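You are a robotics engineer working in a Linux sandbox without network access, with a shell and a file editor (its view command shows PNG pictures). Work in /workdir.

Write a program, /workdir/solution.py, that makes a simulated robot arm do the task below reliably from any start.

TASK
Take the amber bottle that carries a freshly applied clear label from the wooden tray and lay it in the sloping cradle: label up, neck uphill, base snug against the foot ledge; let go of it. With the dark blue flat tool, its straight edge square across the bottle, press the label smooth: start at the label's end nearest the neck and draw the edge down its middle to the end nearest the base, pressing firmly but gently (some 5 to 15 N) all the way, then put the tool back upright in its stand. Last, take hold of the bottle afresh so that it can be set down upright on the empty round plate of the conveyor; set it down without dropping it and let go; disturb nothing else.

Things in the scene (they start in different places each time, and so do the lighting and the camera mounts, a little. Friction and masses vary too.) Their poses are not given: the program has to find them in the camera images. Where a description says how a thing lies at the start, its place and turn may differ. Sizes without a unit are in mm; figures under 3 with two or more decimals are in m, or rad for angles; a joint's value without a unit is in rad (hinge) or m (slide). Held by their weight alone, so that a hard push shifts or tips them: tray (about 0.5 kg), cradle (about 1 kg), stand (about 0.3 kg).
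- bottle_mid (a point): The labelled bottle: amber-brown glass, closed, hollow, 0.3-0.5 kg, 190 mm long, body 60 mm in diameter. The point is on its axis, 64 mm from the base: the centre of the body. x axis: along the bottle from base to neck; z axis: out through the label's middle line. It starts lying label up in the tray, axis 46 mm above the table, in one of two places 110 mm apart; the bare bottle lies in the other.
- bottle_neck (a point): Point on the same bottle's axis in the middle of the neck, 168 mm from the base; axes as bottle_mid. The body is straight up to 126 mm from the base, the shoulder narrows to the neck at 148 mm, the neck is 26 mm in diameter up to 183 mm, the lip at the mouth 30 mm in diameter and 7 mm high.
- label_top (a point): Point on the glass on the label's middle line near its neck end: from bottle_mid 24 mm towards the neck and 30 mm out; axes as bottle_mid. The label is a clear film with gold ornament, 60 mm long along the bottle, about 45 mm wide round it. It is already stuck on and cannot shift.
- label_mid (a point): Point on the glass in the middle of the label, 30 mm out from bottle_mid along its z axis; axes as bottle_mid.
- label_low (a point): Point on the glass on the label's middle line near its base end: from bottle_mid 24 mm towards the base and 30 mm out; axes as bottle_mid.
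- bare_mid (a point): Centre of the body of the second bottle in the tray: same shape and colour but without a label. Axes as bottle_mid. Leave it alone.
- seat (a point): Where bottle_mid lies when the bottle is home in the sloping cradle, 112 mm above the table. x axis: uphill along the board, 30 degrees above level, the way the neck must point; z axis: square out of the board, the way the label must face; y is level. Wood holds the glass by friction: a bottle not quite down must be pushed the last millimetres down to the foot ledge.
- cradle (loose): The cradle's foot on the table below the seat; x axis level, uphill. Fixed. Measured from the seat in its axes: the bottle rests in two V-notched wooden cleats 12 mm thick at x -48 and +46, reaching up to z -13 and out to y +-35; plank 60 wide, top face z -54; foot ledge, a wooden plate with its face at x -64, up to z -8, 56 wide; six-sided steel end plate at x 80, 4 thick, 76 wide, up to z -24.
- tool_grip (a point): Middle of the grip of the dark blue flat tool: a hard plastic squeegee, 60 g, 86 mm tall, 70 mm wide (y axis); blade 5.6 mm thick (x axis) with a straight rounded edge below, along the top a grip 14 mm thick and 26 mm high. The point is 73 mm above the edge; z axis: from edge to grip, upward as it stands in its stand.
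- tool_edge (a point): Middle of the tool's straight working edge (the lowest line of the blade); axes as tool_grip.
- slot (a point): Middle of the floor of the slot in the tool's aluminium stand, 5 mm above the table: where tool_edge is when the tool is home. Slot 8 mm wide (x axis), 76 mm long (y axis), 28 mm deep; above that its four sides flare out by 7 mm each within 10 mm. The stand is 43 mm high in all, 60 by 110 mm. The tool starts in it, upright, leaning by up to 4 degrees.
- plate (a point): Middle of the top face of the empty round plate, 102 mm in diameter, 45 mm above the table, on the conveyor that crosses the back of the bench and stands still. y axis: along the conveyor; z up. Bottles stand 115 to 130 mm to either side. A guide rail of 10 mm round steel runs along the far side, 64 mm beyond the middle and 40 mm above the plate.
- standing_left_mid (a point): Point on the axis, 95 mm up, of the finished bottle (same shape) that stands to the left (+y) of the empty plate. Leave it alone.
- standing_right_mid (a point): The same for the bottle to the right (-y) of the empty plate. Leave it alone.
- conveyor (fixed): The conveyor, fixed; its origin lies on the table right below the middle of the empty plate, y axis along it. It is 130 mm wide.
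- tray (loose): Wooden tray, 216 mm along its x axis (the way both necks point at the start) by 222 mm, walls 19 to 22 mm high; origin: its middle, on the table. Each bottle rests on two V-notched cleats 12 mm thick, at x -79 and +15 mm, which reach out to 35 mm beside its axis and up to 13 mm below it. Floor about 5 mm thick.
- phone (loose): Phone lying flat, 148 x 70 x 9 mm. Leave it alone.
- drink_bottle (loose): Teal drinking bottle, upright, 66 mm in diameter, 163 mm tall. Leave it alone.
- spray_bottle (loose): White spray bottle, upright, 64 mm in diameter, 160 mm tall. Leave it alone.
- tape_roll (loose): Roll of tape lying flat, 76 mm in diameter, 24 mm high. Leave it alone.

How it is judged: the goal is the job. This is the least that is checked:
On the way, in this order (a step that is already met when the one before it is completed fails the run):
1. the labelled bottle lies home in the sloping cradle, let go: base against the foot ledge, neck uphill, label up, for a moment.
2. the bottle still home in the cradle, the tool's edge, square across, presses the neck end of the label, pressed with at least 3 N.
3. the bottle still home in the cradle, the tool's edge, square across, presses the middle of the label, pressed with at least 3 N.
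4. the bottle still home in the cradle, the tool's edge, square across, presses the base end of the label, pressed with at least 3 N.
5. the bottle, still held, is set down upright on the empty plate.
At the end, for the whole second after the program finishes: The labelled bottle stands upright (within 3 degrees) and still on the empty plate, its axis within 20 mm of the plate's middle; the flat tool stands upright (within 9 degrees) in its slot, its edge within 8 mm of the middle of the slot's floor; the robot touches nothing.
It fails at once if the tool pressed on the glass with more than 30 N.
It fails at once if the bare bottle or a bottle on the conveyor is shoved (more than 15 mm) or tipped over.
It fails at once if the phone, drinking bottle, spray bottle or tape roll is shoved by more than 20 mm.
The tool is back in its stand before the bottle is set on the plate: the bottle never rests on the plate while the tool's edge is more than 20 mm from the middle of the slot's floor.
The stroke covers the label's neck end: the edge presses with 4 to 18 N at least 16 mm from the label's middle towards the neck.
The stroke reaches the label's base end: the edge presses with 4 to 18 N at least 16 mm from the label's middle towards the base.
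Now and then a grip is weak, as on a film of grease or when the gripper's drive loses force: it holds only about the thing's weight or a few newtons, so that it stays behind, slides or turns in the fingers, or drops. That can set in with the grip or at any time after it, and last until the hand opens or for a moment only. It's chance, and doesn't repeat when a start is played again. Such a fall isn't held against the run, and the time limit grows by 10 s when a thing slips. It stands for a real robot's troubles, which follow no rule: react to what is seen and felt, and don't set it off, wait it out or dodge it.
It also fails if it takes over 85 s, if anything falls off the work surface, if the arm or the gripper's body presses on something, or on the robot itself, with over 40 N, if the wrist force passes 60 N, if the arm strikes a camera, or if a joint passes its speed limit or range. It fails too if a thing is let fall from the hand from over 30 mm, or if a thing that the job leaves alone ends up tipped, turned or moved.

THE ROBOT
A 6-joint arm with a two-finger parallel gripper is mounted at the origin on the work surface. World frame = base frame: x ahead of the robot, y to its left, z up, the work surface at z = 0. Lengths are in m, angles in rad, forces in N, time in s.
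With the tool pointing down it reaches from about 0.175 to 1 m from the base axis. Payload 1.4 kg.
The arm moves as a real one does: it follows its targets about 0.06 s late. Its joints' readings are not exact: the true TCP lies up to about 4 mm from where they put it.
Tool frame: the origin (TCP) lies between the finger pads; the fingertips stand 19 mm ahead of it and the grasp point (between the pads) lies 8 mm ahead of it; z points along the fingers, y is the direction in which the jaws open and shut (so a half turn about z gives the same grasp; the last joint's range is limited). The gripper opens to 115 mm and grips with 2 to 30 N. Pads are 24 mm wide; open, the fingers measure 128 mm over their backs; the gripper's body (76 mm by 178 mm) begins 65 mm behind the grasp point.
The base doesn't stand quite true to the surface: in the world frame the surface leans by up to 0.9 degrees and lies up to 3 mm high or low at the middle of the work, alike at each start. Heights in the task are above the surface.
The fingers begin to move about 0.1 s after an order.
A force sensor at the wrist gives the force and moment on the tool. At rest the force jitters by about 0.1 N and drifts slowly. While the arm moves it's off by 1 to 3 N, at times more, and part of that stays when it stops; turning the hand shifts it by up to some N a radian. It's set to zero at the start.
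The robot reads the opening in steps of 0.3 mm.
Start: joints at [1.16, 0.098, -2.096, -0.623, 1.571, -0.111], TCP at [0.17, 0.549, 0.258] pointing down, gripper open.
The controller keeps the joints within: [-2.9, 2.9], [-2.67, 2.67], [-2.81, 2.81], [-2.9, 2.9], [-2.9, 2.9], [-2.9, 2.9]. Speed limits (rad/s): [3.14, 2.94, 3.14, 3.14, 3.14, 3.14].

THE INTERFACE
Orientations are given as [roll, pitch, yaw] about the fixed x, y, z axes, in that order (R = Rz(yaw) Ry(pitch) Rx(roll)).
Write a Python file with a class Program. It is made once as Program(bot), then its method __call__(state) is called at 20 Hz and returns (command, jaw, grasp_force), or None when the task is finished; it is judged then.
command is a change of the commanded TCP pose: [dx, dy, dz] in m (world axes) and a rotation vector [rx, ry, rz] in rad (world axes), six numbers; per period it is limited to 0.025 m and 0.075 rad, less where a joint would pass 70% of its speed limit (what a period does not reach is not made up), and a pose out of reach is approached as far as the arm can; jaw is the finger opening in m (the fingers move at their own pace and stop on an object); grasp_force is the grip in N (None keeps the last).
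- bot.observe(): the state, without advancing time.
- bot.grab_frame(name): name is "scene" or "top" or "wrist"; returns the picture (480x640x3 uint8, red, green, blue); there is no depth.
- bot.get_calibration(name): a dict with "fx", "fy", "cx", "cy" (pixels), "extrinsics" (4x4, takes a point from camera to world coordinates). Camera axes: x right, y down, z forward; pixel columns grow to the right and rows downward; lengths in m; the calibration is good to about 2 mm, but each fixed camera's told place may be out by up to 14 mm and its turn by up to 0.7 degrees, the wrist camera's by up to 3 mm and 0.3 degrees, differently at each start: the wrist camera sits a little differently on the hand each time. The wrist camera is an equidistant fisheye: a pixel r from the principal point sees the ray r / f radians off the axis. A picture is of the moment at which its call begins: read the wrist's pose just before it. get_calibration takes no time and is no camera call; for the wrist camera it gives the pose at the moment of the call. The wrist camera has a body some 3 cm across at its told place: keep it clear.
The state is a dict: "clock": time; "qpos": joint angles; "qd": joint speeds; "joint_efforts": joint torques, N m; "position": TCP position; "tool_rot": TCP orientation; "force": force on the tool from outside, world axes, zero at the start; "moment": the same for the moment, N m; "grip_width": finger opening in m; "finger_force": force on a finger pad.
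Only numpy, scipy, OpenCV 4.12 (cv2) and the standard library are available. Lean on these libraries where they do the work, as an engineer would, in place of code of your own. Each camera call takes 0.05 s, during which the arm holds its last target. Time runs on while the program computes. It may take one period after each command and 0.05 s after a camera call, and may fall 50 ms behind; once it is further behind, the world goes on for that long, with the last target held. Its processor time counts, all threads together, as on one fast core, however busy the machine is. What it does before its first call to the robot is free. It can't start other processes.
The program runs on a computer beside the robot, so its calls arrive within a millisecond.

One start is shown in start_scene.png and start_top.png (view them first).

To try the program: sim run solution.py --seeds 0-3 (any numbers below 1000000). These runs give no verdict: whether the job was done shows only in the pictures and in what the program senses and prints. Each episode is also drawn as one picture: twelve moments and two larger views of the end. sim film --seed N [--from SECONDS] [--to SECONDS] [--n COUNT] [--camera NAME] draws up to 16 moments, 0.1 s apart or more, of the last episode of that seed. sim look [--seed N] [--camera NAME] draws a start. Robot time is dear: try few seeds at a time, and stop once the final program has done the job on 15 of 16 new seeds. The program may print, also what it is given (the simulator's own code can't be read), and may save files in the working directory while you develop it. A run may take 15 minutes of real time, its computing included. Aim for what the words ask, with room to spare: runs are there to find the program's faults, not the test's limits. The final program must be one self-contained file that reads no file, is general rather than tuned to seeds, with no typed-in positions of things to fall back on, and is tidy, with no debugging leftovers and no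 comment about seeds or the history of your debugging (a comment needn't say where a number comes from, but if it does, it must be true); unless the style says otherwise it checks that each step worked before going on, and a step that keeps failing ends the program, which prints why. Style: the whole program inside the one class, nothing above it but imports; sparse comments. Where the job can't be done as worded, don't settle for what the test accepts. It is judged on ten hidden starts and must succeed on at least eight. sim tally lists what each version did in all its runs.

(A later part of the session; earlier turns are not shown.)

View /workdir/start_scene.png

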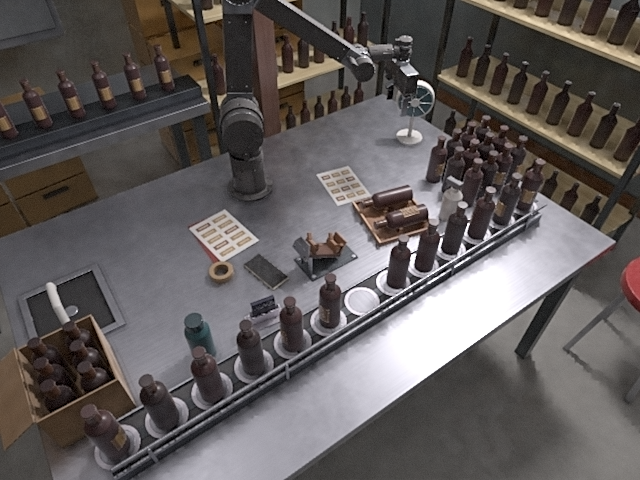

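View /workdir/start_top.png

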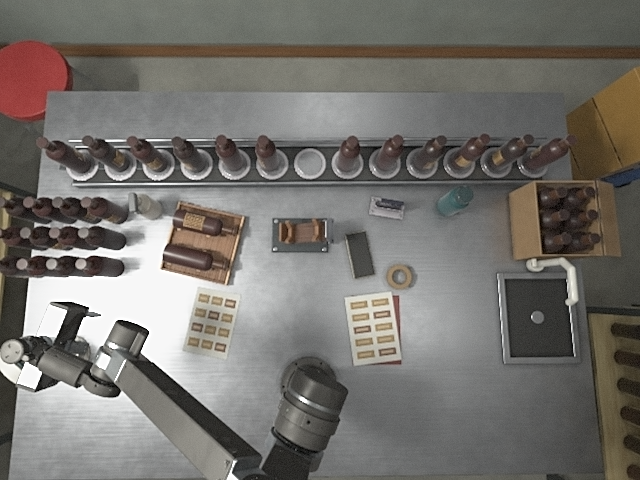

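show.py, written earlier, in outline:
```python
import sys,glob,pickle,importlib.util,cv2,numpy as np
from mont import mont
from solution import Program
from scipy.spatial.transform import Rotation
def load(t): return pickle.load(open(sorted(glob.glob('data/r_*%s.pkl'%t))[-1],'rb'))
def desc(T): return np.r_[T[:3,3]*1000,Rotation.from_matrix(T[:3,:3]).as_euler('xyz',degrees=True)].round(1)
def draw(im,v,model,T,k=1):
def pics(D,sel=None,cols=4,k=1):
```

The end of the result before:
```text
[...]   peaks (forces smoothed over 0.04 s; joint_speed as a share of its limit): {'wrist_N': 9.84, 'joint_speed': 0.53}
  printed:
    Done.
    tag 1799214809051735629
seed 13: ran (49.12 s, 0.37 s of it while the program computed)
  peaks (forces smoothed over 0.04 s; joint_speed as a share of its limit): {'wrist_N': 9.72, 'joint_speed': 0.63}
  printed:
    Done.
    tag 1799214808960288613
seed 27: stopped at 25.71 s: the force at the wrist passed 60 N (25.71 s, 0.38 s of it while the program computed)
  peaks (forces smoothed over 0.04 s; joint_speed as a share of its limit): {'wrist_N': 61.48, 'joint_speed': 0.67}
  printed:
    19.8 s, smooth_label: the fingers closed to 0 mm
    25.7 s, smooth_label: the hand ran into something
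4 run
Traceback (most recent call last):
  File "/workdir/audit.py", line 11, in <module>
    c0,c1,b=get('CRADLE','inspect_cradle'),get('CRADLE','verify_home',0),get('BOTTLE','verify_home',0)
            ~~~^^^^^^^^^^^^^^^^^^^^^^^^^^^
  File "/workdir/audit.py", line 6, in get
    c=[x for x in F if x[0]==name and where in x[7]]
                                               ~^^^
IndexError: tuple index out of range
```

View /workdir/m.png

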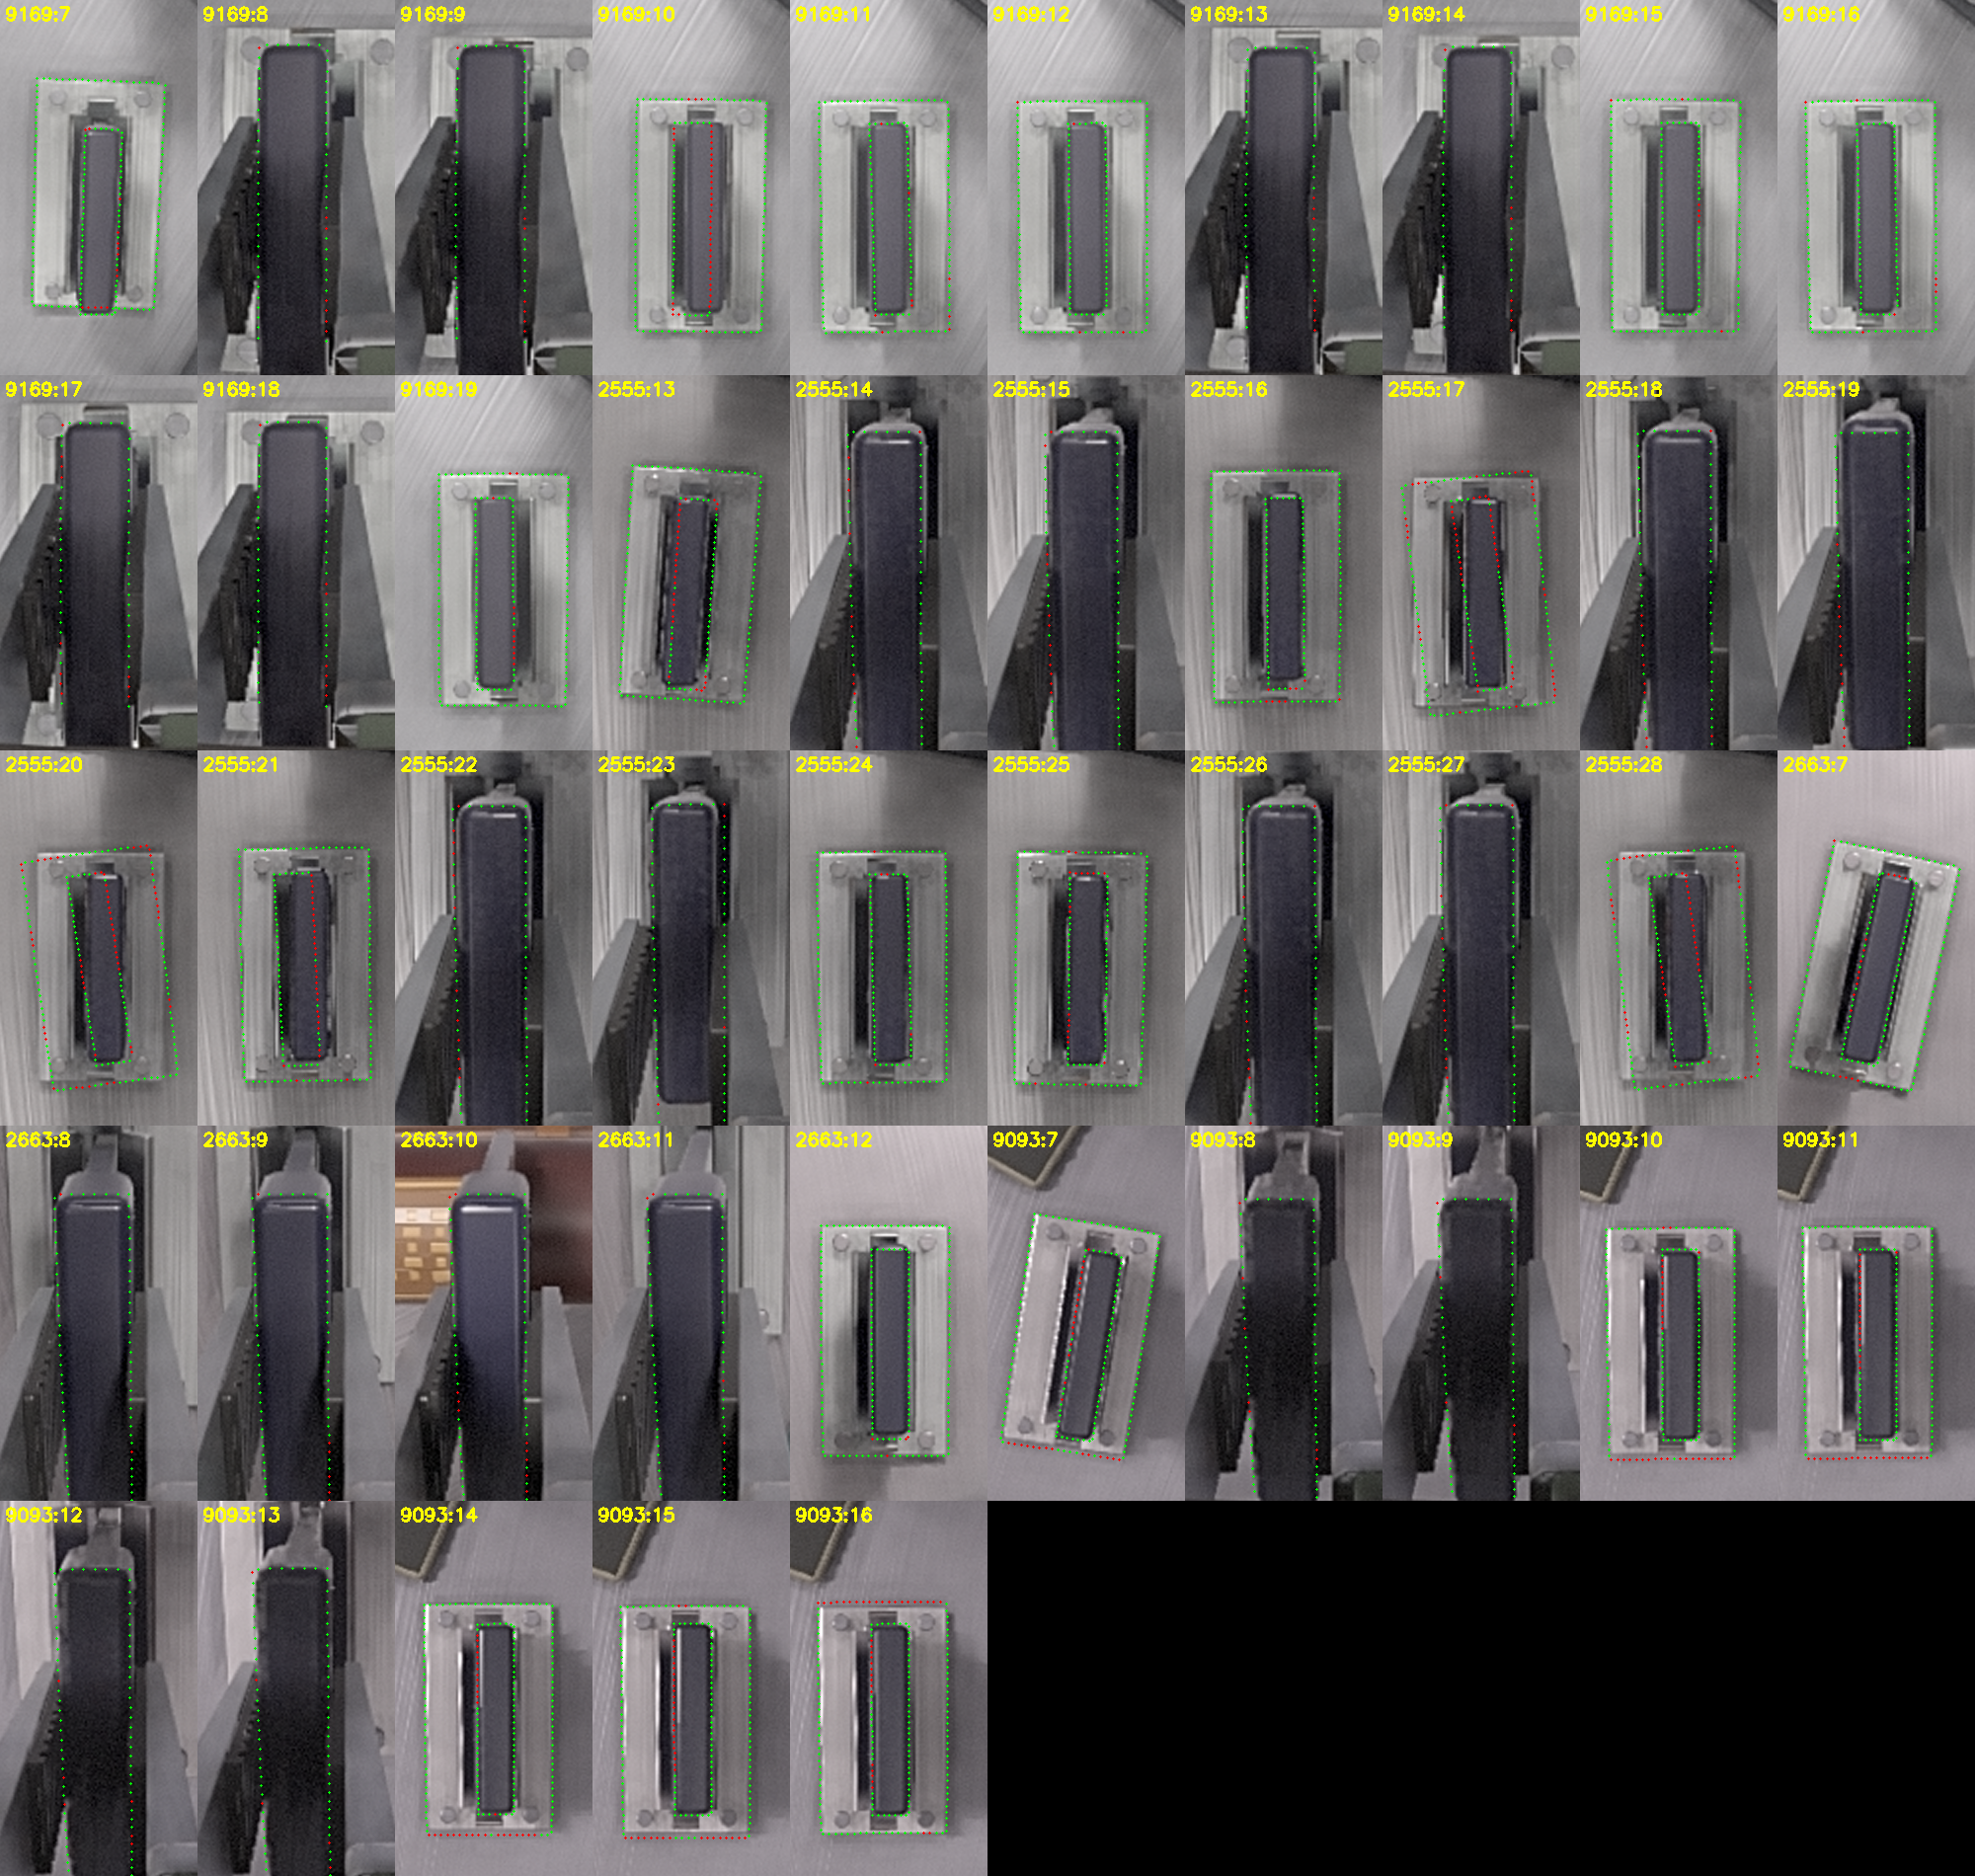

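```bash
cd /workdir; sim film --seed 27 --from 15 --to 25.7 --n 12 --camera wrist; sim film --seed 27 --from 15 --to 25.7 --n 12 --camera scene; python3 audit.py 3
```

```text
picture: /workdir/pics/part_0_27.png
picture: /workdir/pics/part_1_27.png
8613 home [ 2.7 -1.6 -2.  -2.3  0.8 -0.2] q0.70 cradle shift [-2.8  0.4  0.1] | stroke 29.1..-25.9 z1.0 F 8.5-9.5 | stand [ 2.7 -0.8 -0.2] q0.93 0.97 tool [2.5 0.8] | plate [ 0.4 -1.4] tilt 0.6 q0.78 minq 0.72
5629 home [ 1.3 -1.2 -2.4 -1.  -0.3  0.3] q0.69 cradle shift [ 0.9  0.3 -0.1] | stroke 29.3..-26.0 z3.8 F 7.9-9.4 | stand [-0.4 -0.1  0. ] q1.00 0.90 tool [ 2.2 -0.6] | plate [ 0.9 -0.2] tilt 1.4 q0.86 minq 0.72
5506 home [ 2.8 -0.6 -2.5  0.5  0.8 -0.2] q0.70 cradle shift [-3.2 -0.3 -0.2] | stroke 28.9..-25.1 z0.6 F 9.0-11.6 | stand [-0.1  0.  -0. ] q0.88 0.95 tool [-2.4 -0.7] | plate [ 0.9 -0.3] tilt 0.8 q0.98 minq 0.66
```

View /workdir/pics/part_0_27.png

View /workdir/m.png

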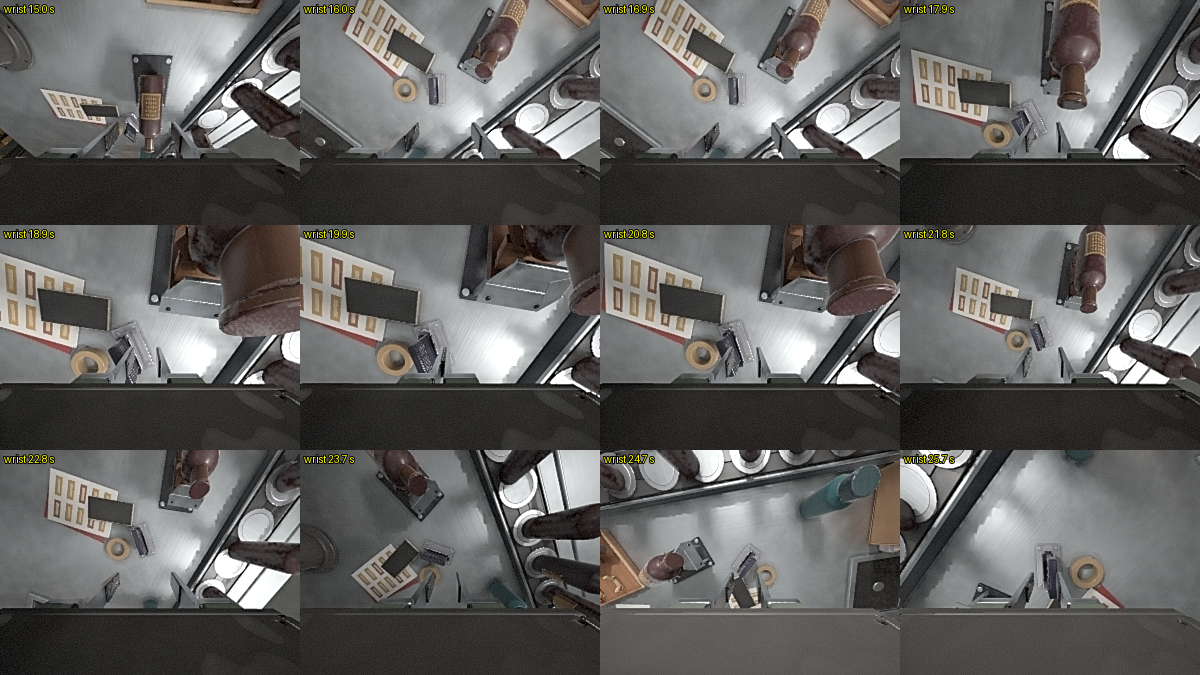

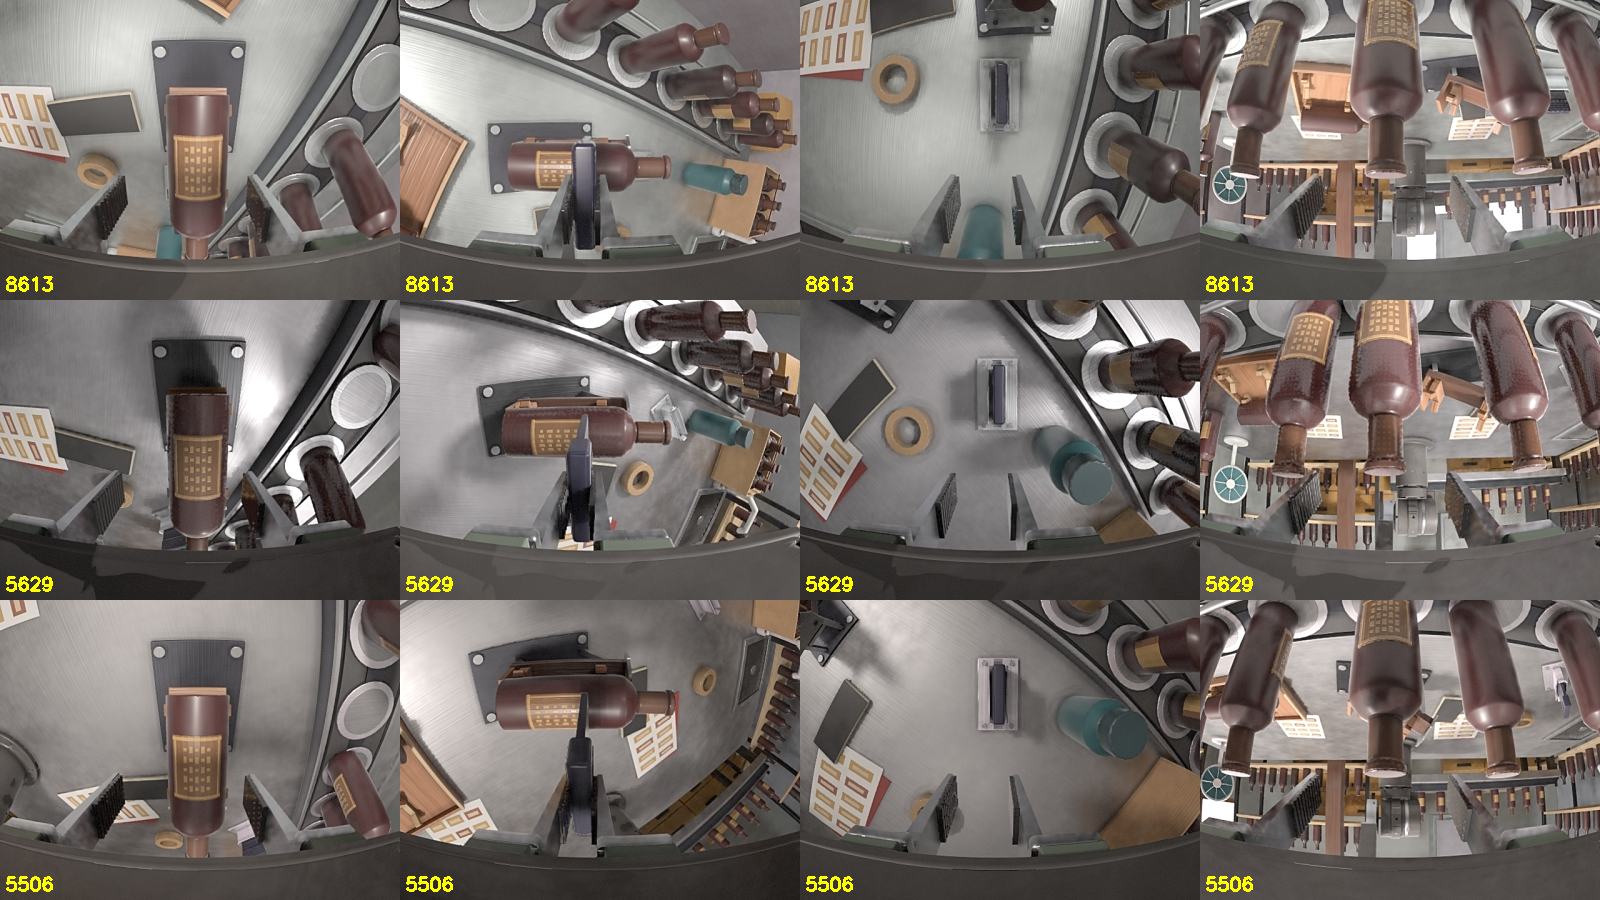

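```bash
cd /workdir; python3 - <<'E'
from show import *
I=[]
for t in ('8613','5629','5506'):
    D=load(t)
    for w in ('load_cradle','verify_home'):
        f=[x for x in D['fits'] if x[0]=='CRADLE' and w in x[7]][0]; n=f[1][0]
        b=[x for x in D['fits'] if x[0]=='BOTTLE' and x[1]==[n]][-1]
        im,cal,fe,st=D['views'][n]; v=P.develop(im,cal,fe); im=cv2.resize(im,None,fx=3,fy=3,interpolation=cv2.INTER_CUBIC)
        draw(im,v,f[6],f[3],3); draw(im,v,b[6],b[3],3); I.append(im[0:800,600:1260]); print(t,w,desc(f[2]),desc(f[3]),desc(b[3]))
mont(I[::2]+I[1::2],3)
E
python3 show.py 5506 t 10.3 13.3 2
```

View /workdir/m.png

```text
8613 load_cradle [488.1 -85.4 113.    0.    0.  -73.7] [487.6 -84.9 113.5   0.    0.  -73.6] [489.4 -89.5 145.2  -2.8 -29.6 -73.7]
8613 verify_home [487.6 -84.9 113.5   0.    0.  -73.6] [487.6 -82.6 113.4   0.    0.  -73.6] [487.  -86.2 113.   -2.2 -29.2 -73.9]
5629 load_cradle [494.8 -41.3 111.6   0.    0.  -73.6] [494.8 -42.3 112.    0.    0.  -73.6] [495.6 -44.7 143.9  -4.1 -28.6 -73.7]
5629 verify_home [494.8 -42.3 112.    0.    0.  -73.6] [495.4 -42.1 111.2   0.    0.  -73.6] [494.8 -44.7 109.8  -1.1 -30.3 -73.4]
5506 load_cradle [ 441.9   30.4  114.4    0.     0.  -102. ] [ 442.1   31.4  114.6    0.     0.  -102.2] [ 440.6   23.6  147.9    1.1  -36.1 -102. ]
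5506 verify_home [ 442.1   31.4  114.6    0.     0.  -102.2] [ 442.3   33.6  114.4    0.     0.  -102.2] [ 440.9   30.1  113.6    0.6  -29.2 -102.4]
10.31 [438.2  15.4 130.6] [ 0.3  0.4 -1. ] F [-0.1  0.  -4.4] M [ 71.9 -18.2   0.4] w 59.3 ff 29.8 run:62 load_cradle:173 move:505
10.41 [438.4  15.7 129.7] [ 0.1  0.1 -0.2] F [ 0.1  0.2 -4.5] M [ 70.4 -18.1   0.5] w 59.3 ff 29.8 load_cradle:173 move:507 settle:534
10.51 [438.5  15.9 129.8] [-0.  -0.  -0.3] F [ 0.1  0.  -4.5] M [ 69.  -19.   -0.7] w 59.3 ff 29.8 run:62 load_cradle:174 tare:541
10.61 [438.5  15.9 129.7] [ 0.   0.2 -0.4] F [-0.  0.  0.] M [ 69.6 -18.6   0.3] w 59.3 ff 29.8 load_cradle:177 feel:556 comply:549
10.71 [438.5  15.9 129.7] [ 0.1  0.7 -0.7] F [-0.  0. -0.] M [ 69.9 -17.2  -0.1] w 59.3 ff 29.8 load_cradle:177 feel:556 comply:549
10.81 [438.5  16.1 129.7] [ 0.3  1.  -1. ] F [ 0.  -0.1  0. ] M [ 69.  -18.2   0.8] w 59.3 ff 29.8 load_cradle:177 feel:556 comply:549
10.91 [438.4  16.7 129.3] [ 0.4  0.9 -0.9] F [-0.  -0.2 -0.1] M [ 68.8 -17.7  -0.7] w 59.3 ff 29.8 load_cradle:177 feel:556 comply:549
11.01 [438.7  17.4 129. ] [ 0.2  0.7 -0.9] F [0. 0. 0.] M [ 68.6 -18.6  -0.3] w 59.3 ff 29.8 load_cradle:177 feel:556 comply:549
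11.11 [439.   18.1 128.7] [ 0.1  0.6 -0.8] F [0.1 0.2 0. ] M [ 68.9 -18.    0.3] w 59.3 ff 29.8 load_cradle:177 feel:556 comply:549
11.21 [439.1  18.7 128.3] [ 0.   0.5 -0.8] F [-0.1 -0.1  0.1] M [ 69.6 -17.8   0.2] w 59.3 ff 29.8 load_cradle:177 feel:556 comply:549
11.31 [439.3  19.2 128. ] [ 0.   0.4 -0.8] F [ 0.1 -0.1  0.2] M [ 70.3 -17.5   0.2] w 59.3 ff 29.8 load_cradle:177 feel:556 comply:549
11.41 [439.4  19.7 127.7] [-0.   0.4 -0.8] F [-0.1 -0.1  0.1] M [ 69.6 -18.2  -0.2] w 59.3 ff 29.8 load_cradle:177 feel:556 comply:549
11.51 [439.5  20.3 127.5] [-0.   0.4 -0.8] F [-0.   0.1  0. ] M [ 70.  -17.2  -0.3] w 59.3 ff 29.8 load_cradle:177 feel:556 comply:549
11.61 [439.7  20.7 127.2] [-0.2 -0.2 -0.5] F [-0.8 -1.5  1.5] M [35.7 -2.1  1.6] w 59.3 ff 29.8 load_cradle:177 feel:558 comply:549
11.71 [439.8  20.7 127.2] [-0.4 -0.7 -1.1] F [-0.8 -1.7  1.7] M [30.3 -0.   1.3] w 59.3 ff 29.8 load_cradle:178 feel:556 comply:549
11.81 [439.9  20.7 127.1] [-0.7 -1.1 -1.7] F [-0.6 -1.3  1.3] M [36.9 -1.7  1.2] w 59.3 ff 29.8 load_cradle:178 feel:556 comply:549
11.91 [439.9  20.2 126.4] [-0.8 -1.1 -1.7] F [-0.5 -1.3  1.2] M [ 40.5 -11.6   2.5] w 59.3 ff 29.8 load_cradle:178 feel:556 comply:549
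12.01 [439.4  19.7 125.4] [-0.5 -0.9 -1.4] F [-0.4 -1.   0.8] M [ 47.  -12.2   2.8] w 59.3 ff 29.8 load_cradle:178 feel:556 comply:549
12.11 [439.   19.1 124.5] [-0.2 -0.7 -1.1] F [-0.5 -0.8  0.8] M [ 50.4 -12.8   1.8] w 59.3 ff 29.8 load_cradle:178 feel:556 comply:549
12.21 [438.9  18.7 123.8] [-0.1 -0.6 -1.1] F [-0.2 -1.   1.2] M [ 46.7 -11.3   2.6] w 59.3 ff 29.8 load_cradle:178 feel:556 comply:549
12.31 [438.9  18.3 123.1] [-0.2 -0.6 -1.1] F [-0.3 -1.1  0.9] M [ 48.  -11.2   1.6] w 59.3 ff 29.8 load_cradle:178 feel:556 comply:549
12.41 [438.8  17.9 122.4] [-0.1 -0.6 -1.1] F [-0.3 -0.6  1.1] M [ 52.  -10.2   1.2] w 59.3 ff 29.8 load_cradle:178 feel:556 comply:549
12.51 [438.7  17.4 121.8] [-0.3 -0.5 -1.2] F [-1.4 -0.8  2.9] M [41.7  9.2 -0.3] w 59.3 ff 29.8 load_cradle:178 feel:556 comply:549
12.61 [438.6  17.1 121.2] [-0.3  0.  -0.1] F [-1.4 -0.9  3.7] M [38.7  7.9  0.7] w 59.3 ff 30.0 run:62 load_cradle:180 comply:549
12.71 [438.5  17.1 121.2] [-0.4  0.  -0.2] F [-1.2 -0.4  3.3] M [48.8  5.7  0.2] w 59.3 ff 30.0 run:62 load_cradle:180 comply:549
12.81 [438.4  17.1 121.2] [-0.4  0.1 -0.3] F [-1.1 -0.1  2.9] M [54.2  4.1 -0.1] w 59.3 ff 30.0 run:62 load_cradle:180 comply:549
12.91 [438.1  17.  121. ] [-0.2  0.2 -0.3] F [-0.9  0.1  2.6] M [56.3  2.6 -0.1] w 59.3 ff 30.0 run:62 load_cradle:180 comply:549
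13.01 [437.8  17.  120.9] [ 0.   0.2 -0.3] F [-0.9 -0.2  2.5] M [55.8  0.9  0.7] w 59.3 ff 30.0 run:62 load_cradle:182 release:407
13.11 [437.8  17.  120.8] [ 0.1  0.2 -0.3] F [-0.8 -0.2  2.5] M [54.2  0.9 -0.3] w 59.3 ff 30.0 run:62 load_cradle:182 release:407
13.21 [438.   17.  121.1] [-0.2  0.2 -0.6] F [0.3 0.  4.7] M [27.  -7.9  0.9] w 69.1 ff 0.0 run:62 load_cradle:182 release:407
```

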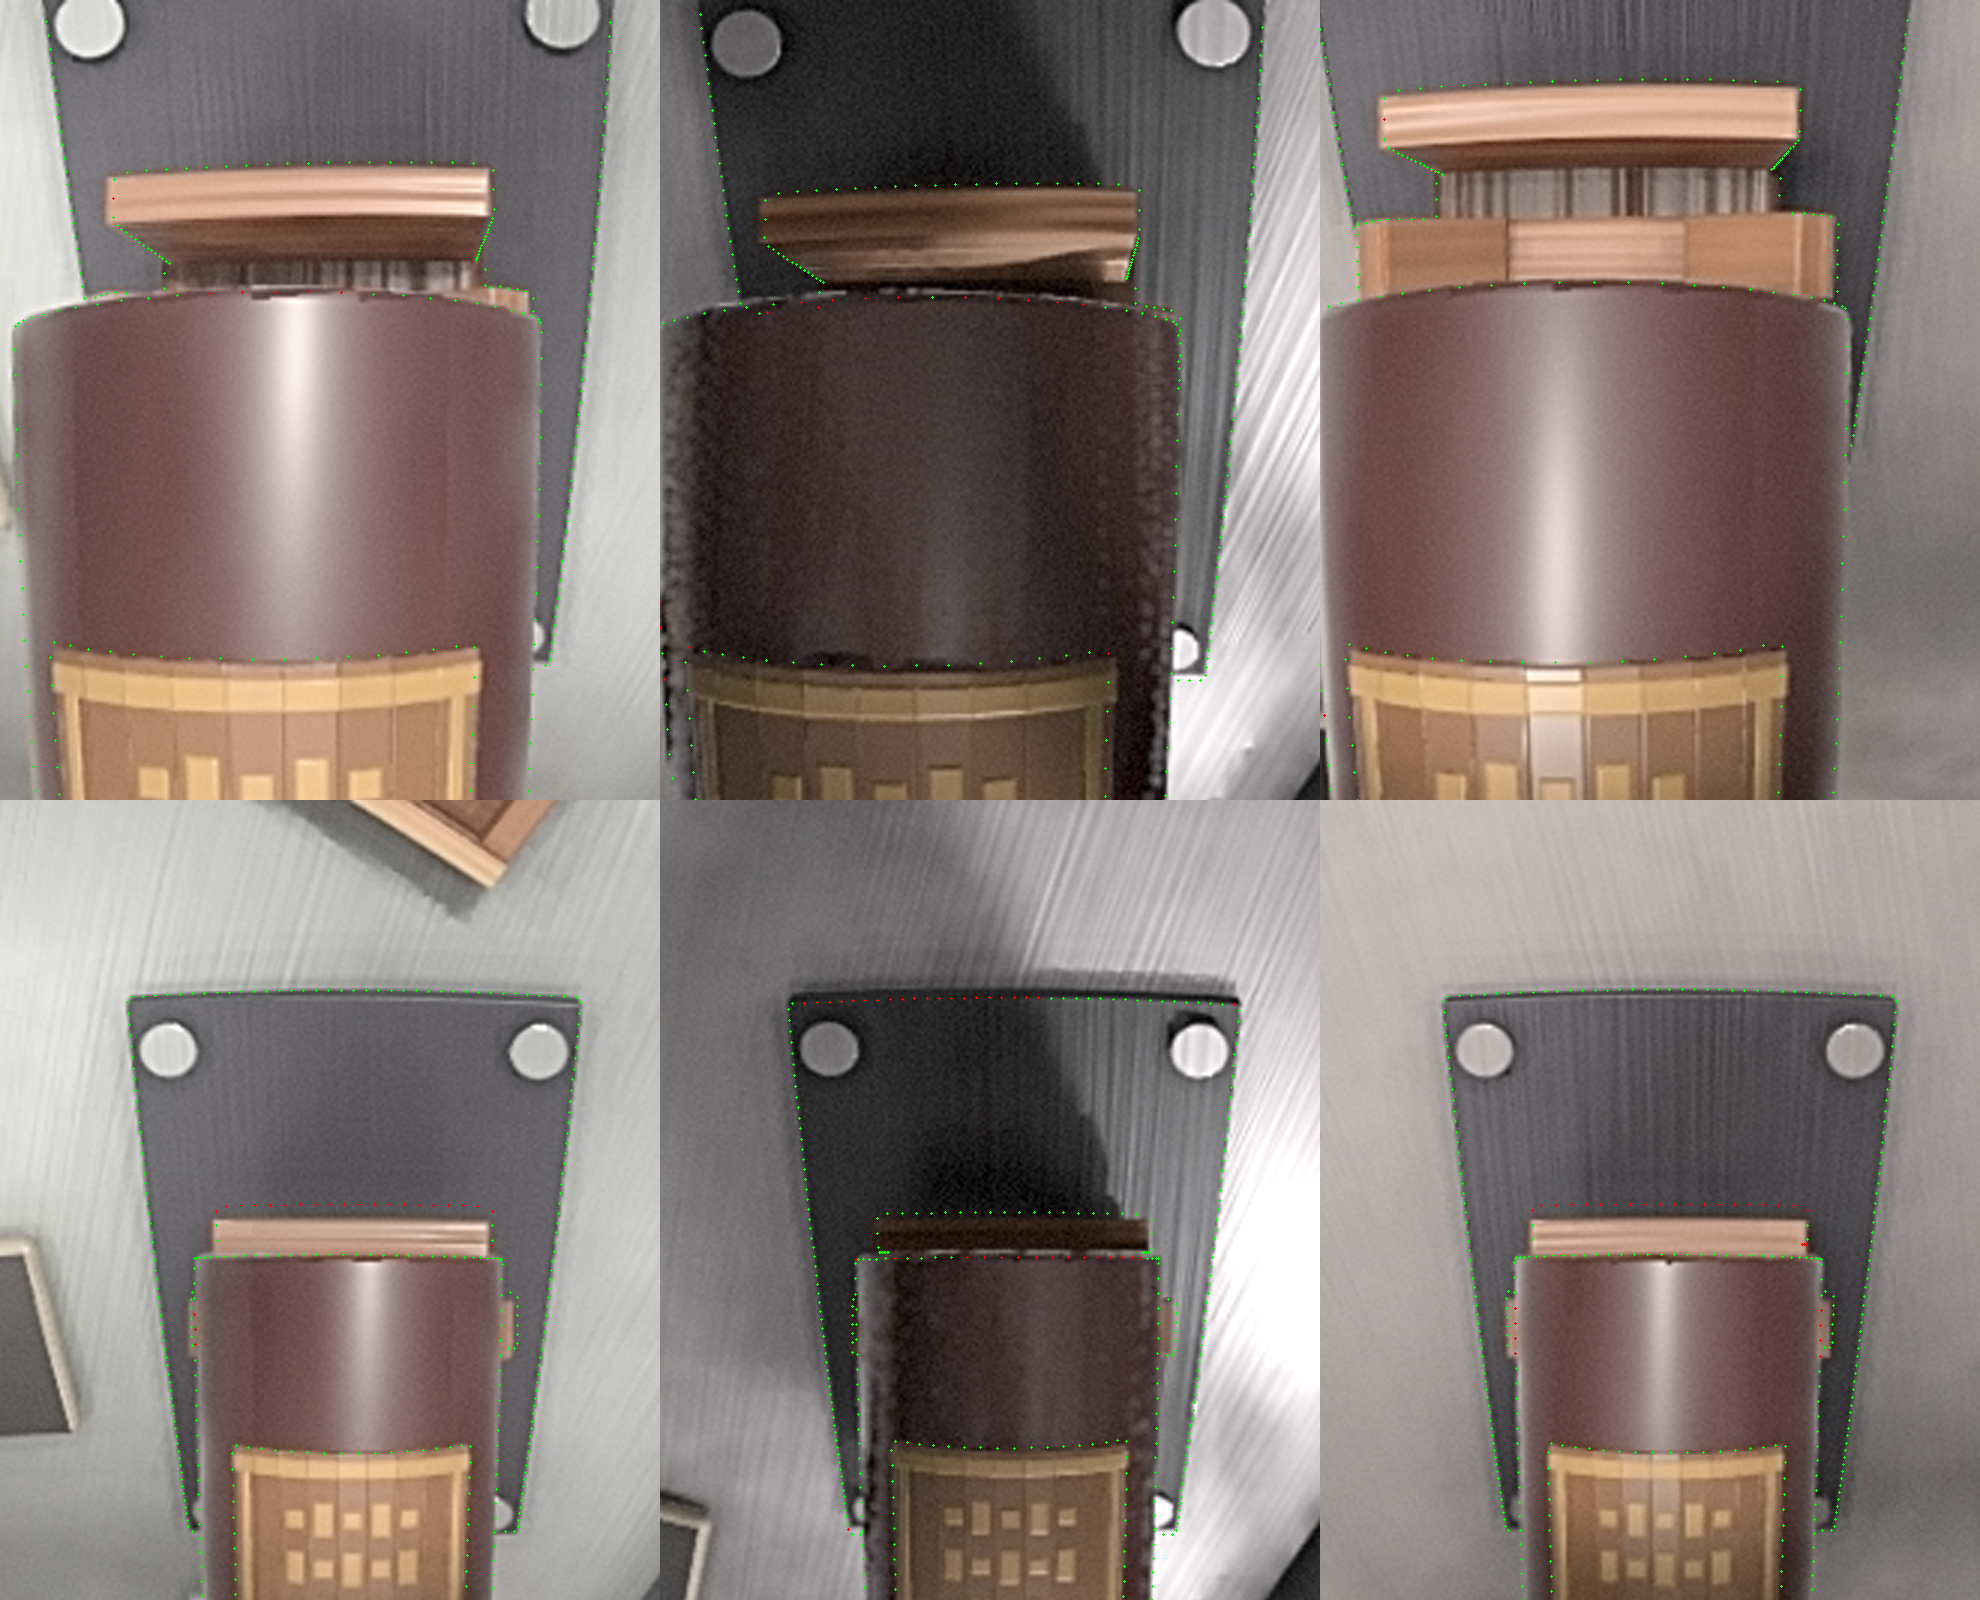

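```bash
cd /workdir; python3 - <<'E'
from show import *
D=load('5506'); print('\n'.join(D['out'][5:20])); pics(D,[2,3,4,5],2,2)
E
```

View /workdir/m.png

```text
2.2 search 1 0.86 [439.2, 21.6, 75.0, 0.0, 0.0, -100.0]
2.2 inspect_cradle CRADLE 1 [441.9, 30.4, 114.4, 0.0, 0.0, -102.0] d [-9.1, 1.1, 2.4, 0.0, 0.0, -2.0] q 1.0
4.1 search 2 0.91 [351.0, 375.0, 66.0, 0.0, 0.0, -90.0]
4.1 inspect_tray BOTTLE 2 [349.3, 375.3, 46.9, -0.4, -0.0, -92.1] d [-0.3, -1.7, 0.9, -0.4, -0.0, -2.1] q 0.77
4.1 search 2 0.91 [457.0, 375.0, 66.0, 0.0, 0.0, -90.0]
4.1 choose [348.7, 359.3, 46.9, 180.0, 0.0, 87.9]
6.0 best_fit BOTTLE 3 [349.9, 376.2, 50.8, -0.2, 0.7, -92.1] d [-1.0, 0.6, 3.9, -0.2, 0.7, -0.1] q 0.5
6.0 best_fit BOTTLE 3 [349.8, 374.2, 49.5, 1.3, -10.7, -92.1] d [1.7, 0.5, 2.2, 1.2, 3.7, -0.0] q 0.47
6.0 best_fit BOTTLE 3 [349.7, 379.8, 49.3, 0.6, 10.7, -92.0] d [-5.0, 0.2, 1.2, 0.6, -3.6, 0.0] q 0.66
7.0 best_fit BOTTLE 4 [349.2, 378.7, 61.6, -0.2, 8.5, -92.0] d [0.8, -0.1, 1.0, -0.2, -2.2, 0.0] q 0.7
9.5 best_fit BOTTLE 5 [440.6, 23.6, 147.9, 1.1, -36.1, -102.0] d [3.0, 0.4, 0.2, 0.9, -6.1, -0.0] q 0.86
9.5 refit_cradle CRADLE 5 [442.1, 31.4, 114.6, 0.0, 0.0, -102.2] d [-1.0, 0.0, 0.3, -0.0, 0.0, -0.2] q 0.97
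14.6 best_fit GLASS 6 [440.9, 30.1, 113.8, 0.9, -28.9, -102.5] d [1.0, -0.0, -0.5, 0.9, 1.0, -0.2] q 0.81
14.6 fit_bottle BOTTLE 6 [440.9, 30.1, 113.6, 0.6, -29.2, -102.4] d [-0.1, 0.0, -0.1, -0.2, -0.3, 0.1] q 0.82
14.6 refit_cradle CRADLE 6 [442.3, 33.6, 114.4, 0.0, 0.0, -102.2] d [-2.2, -0.3, -0.2, 0.0, 0.0, 0.0] q 0.7
```

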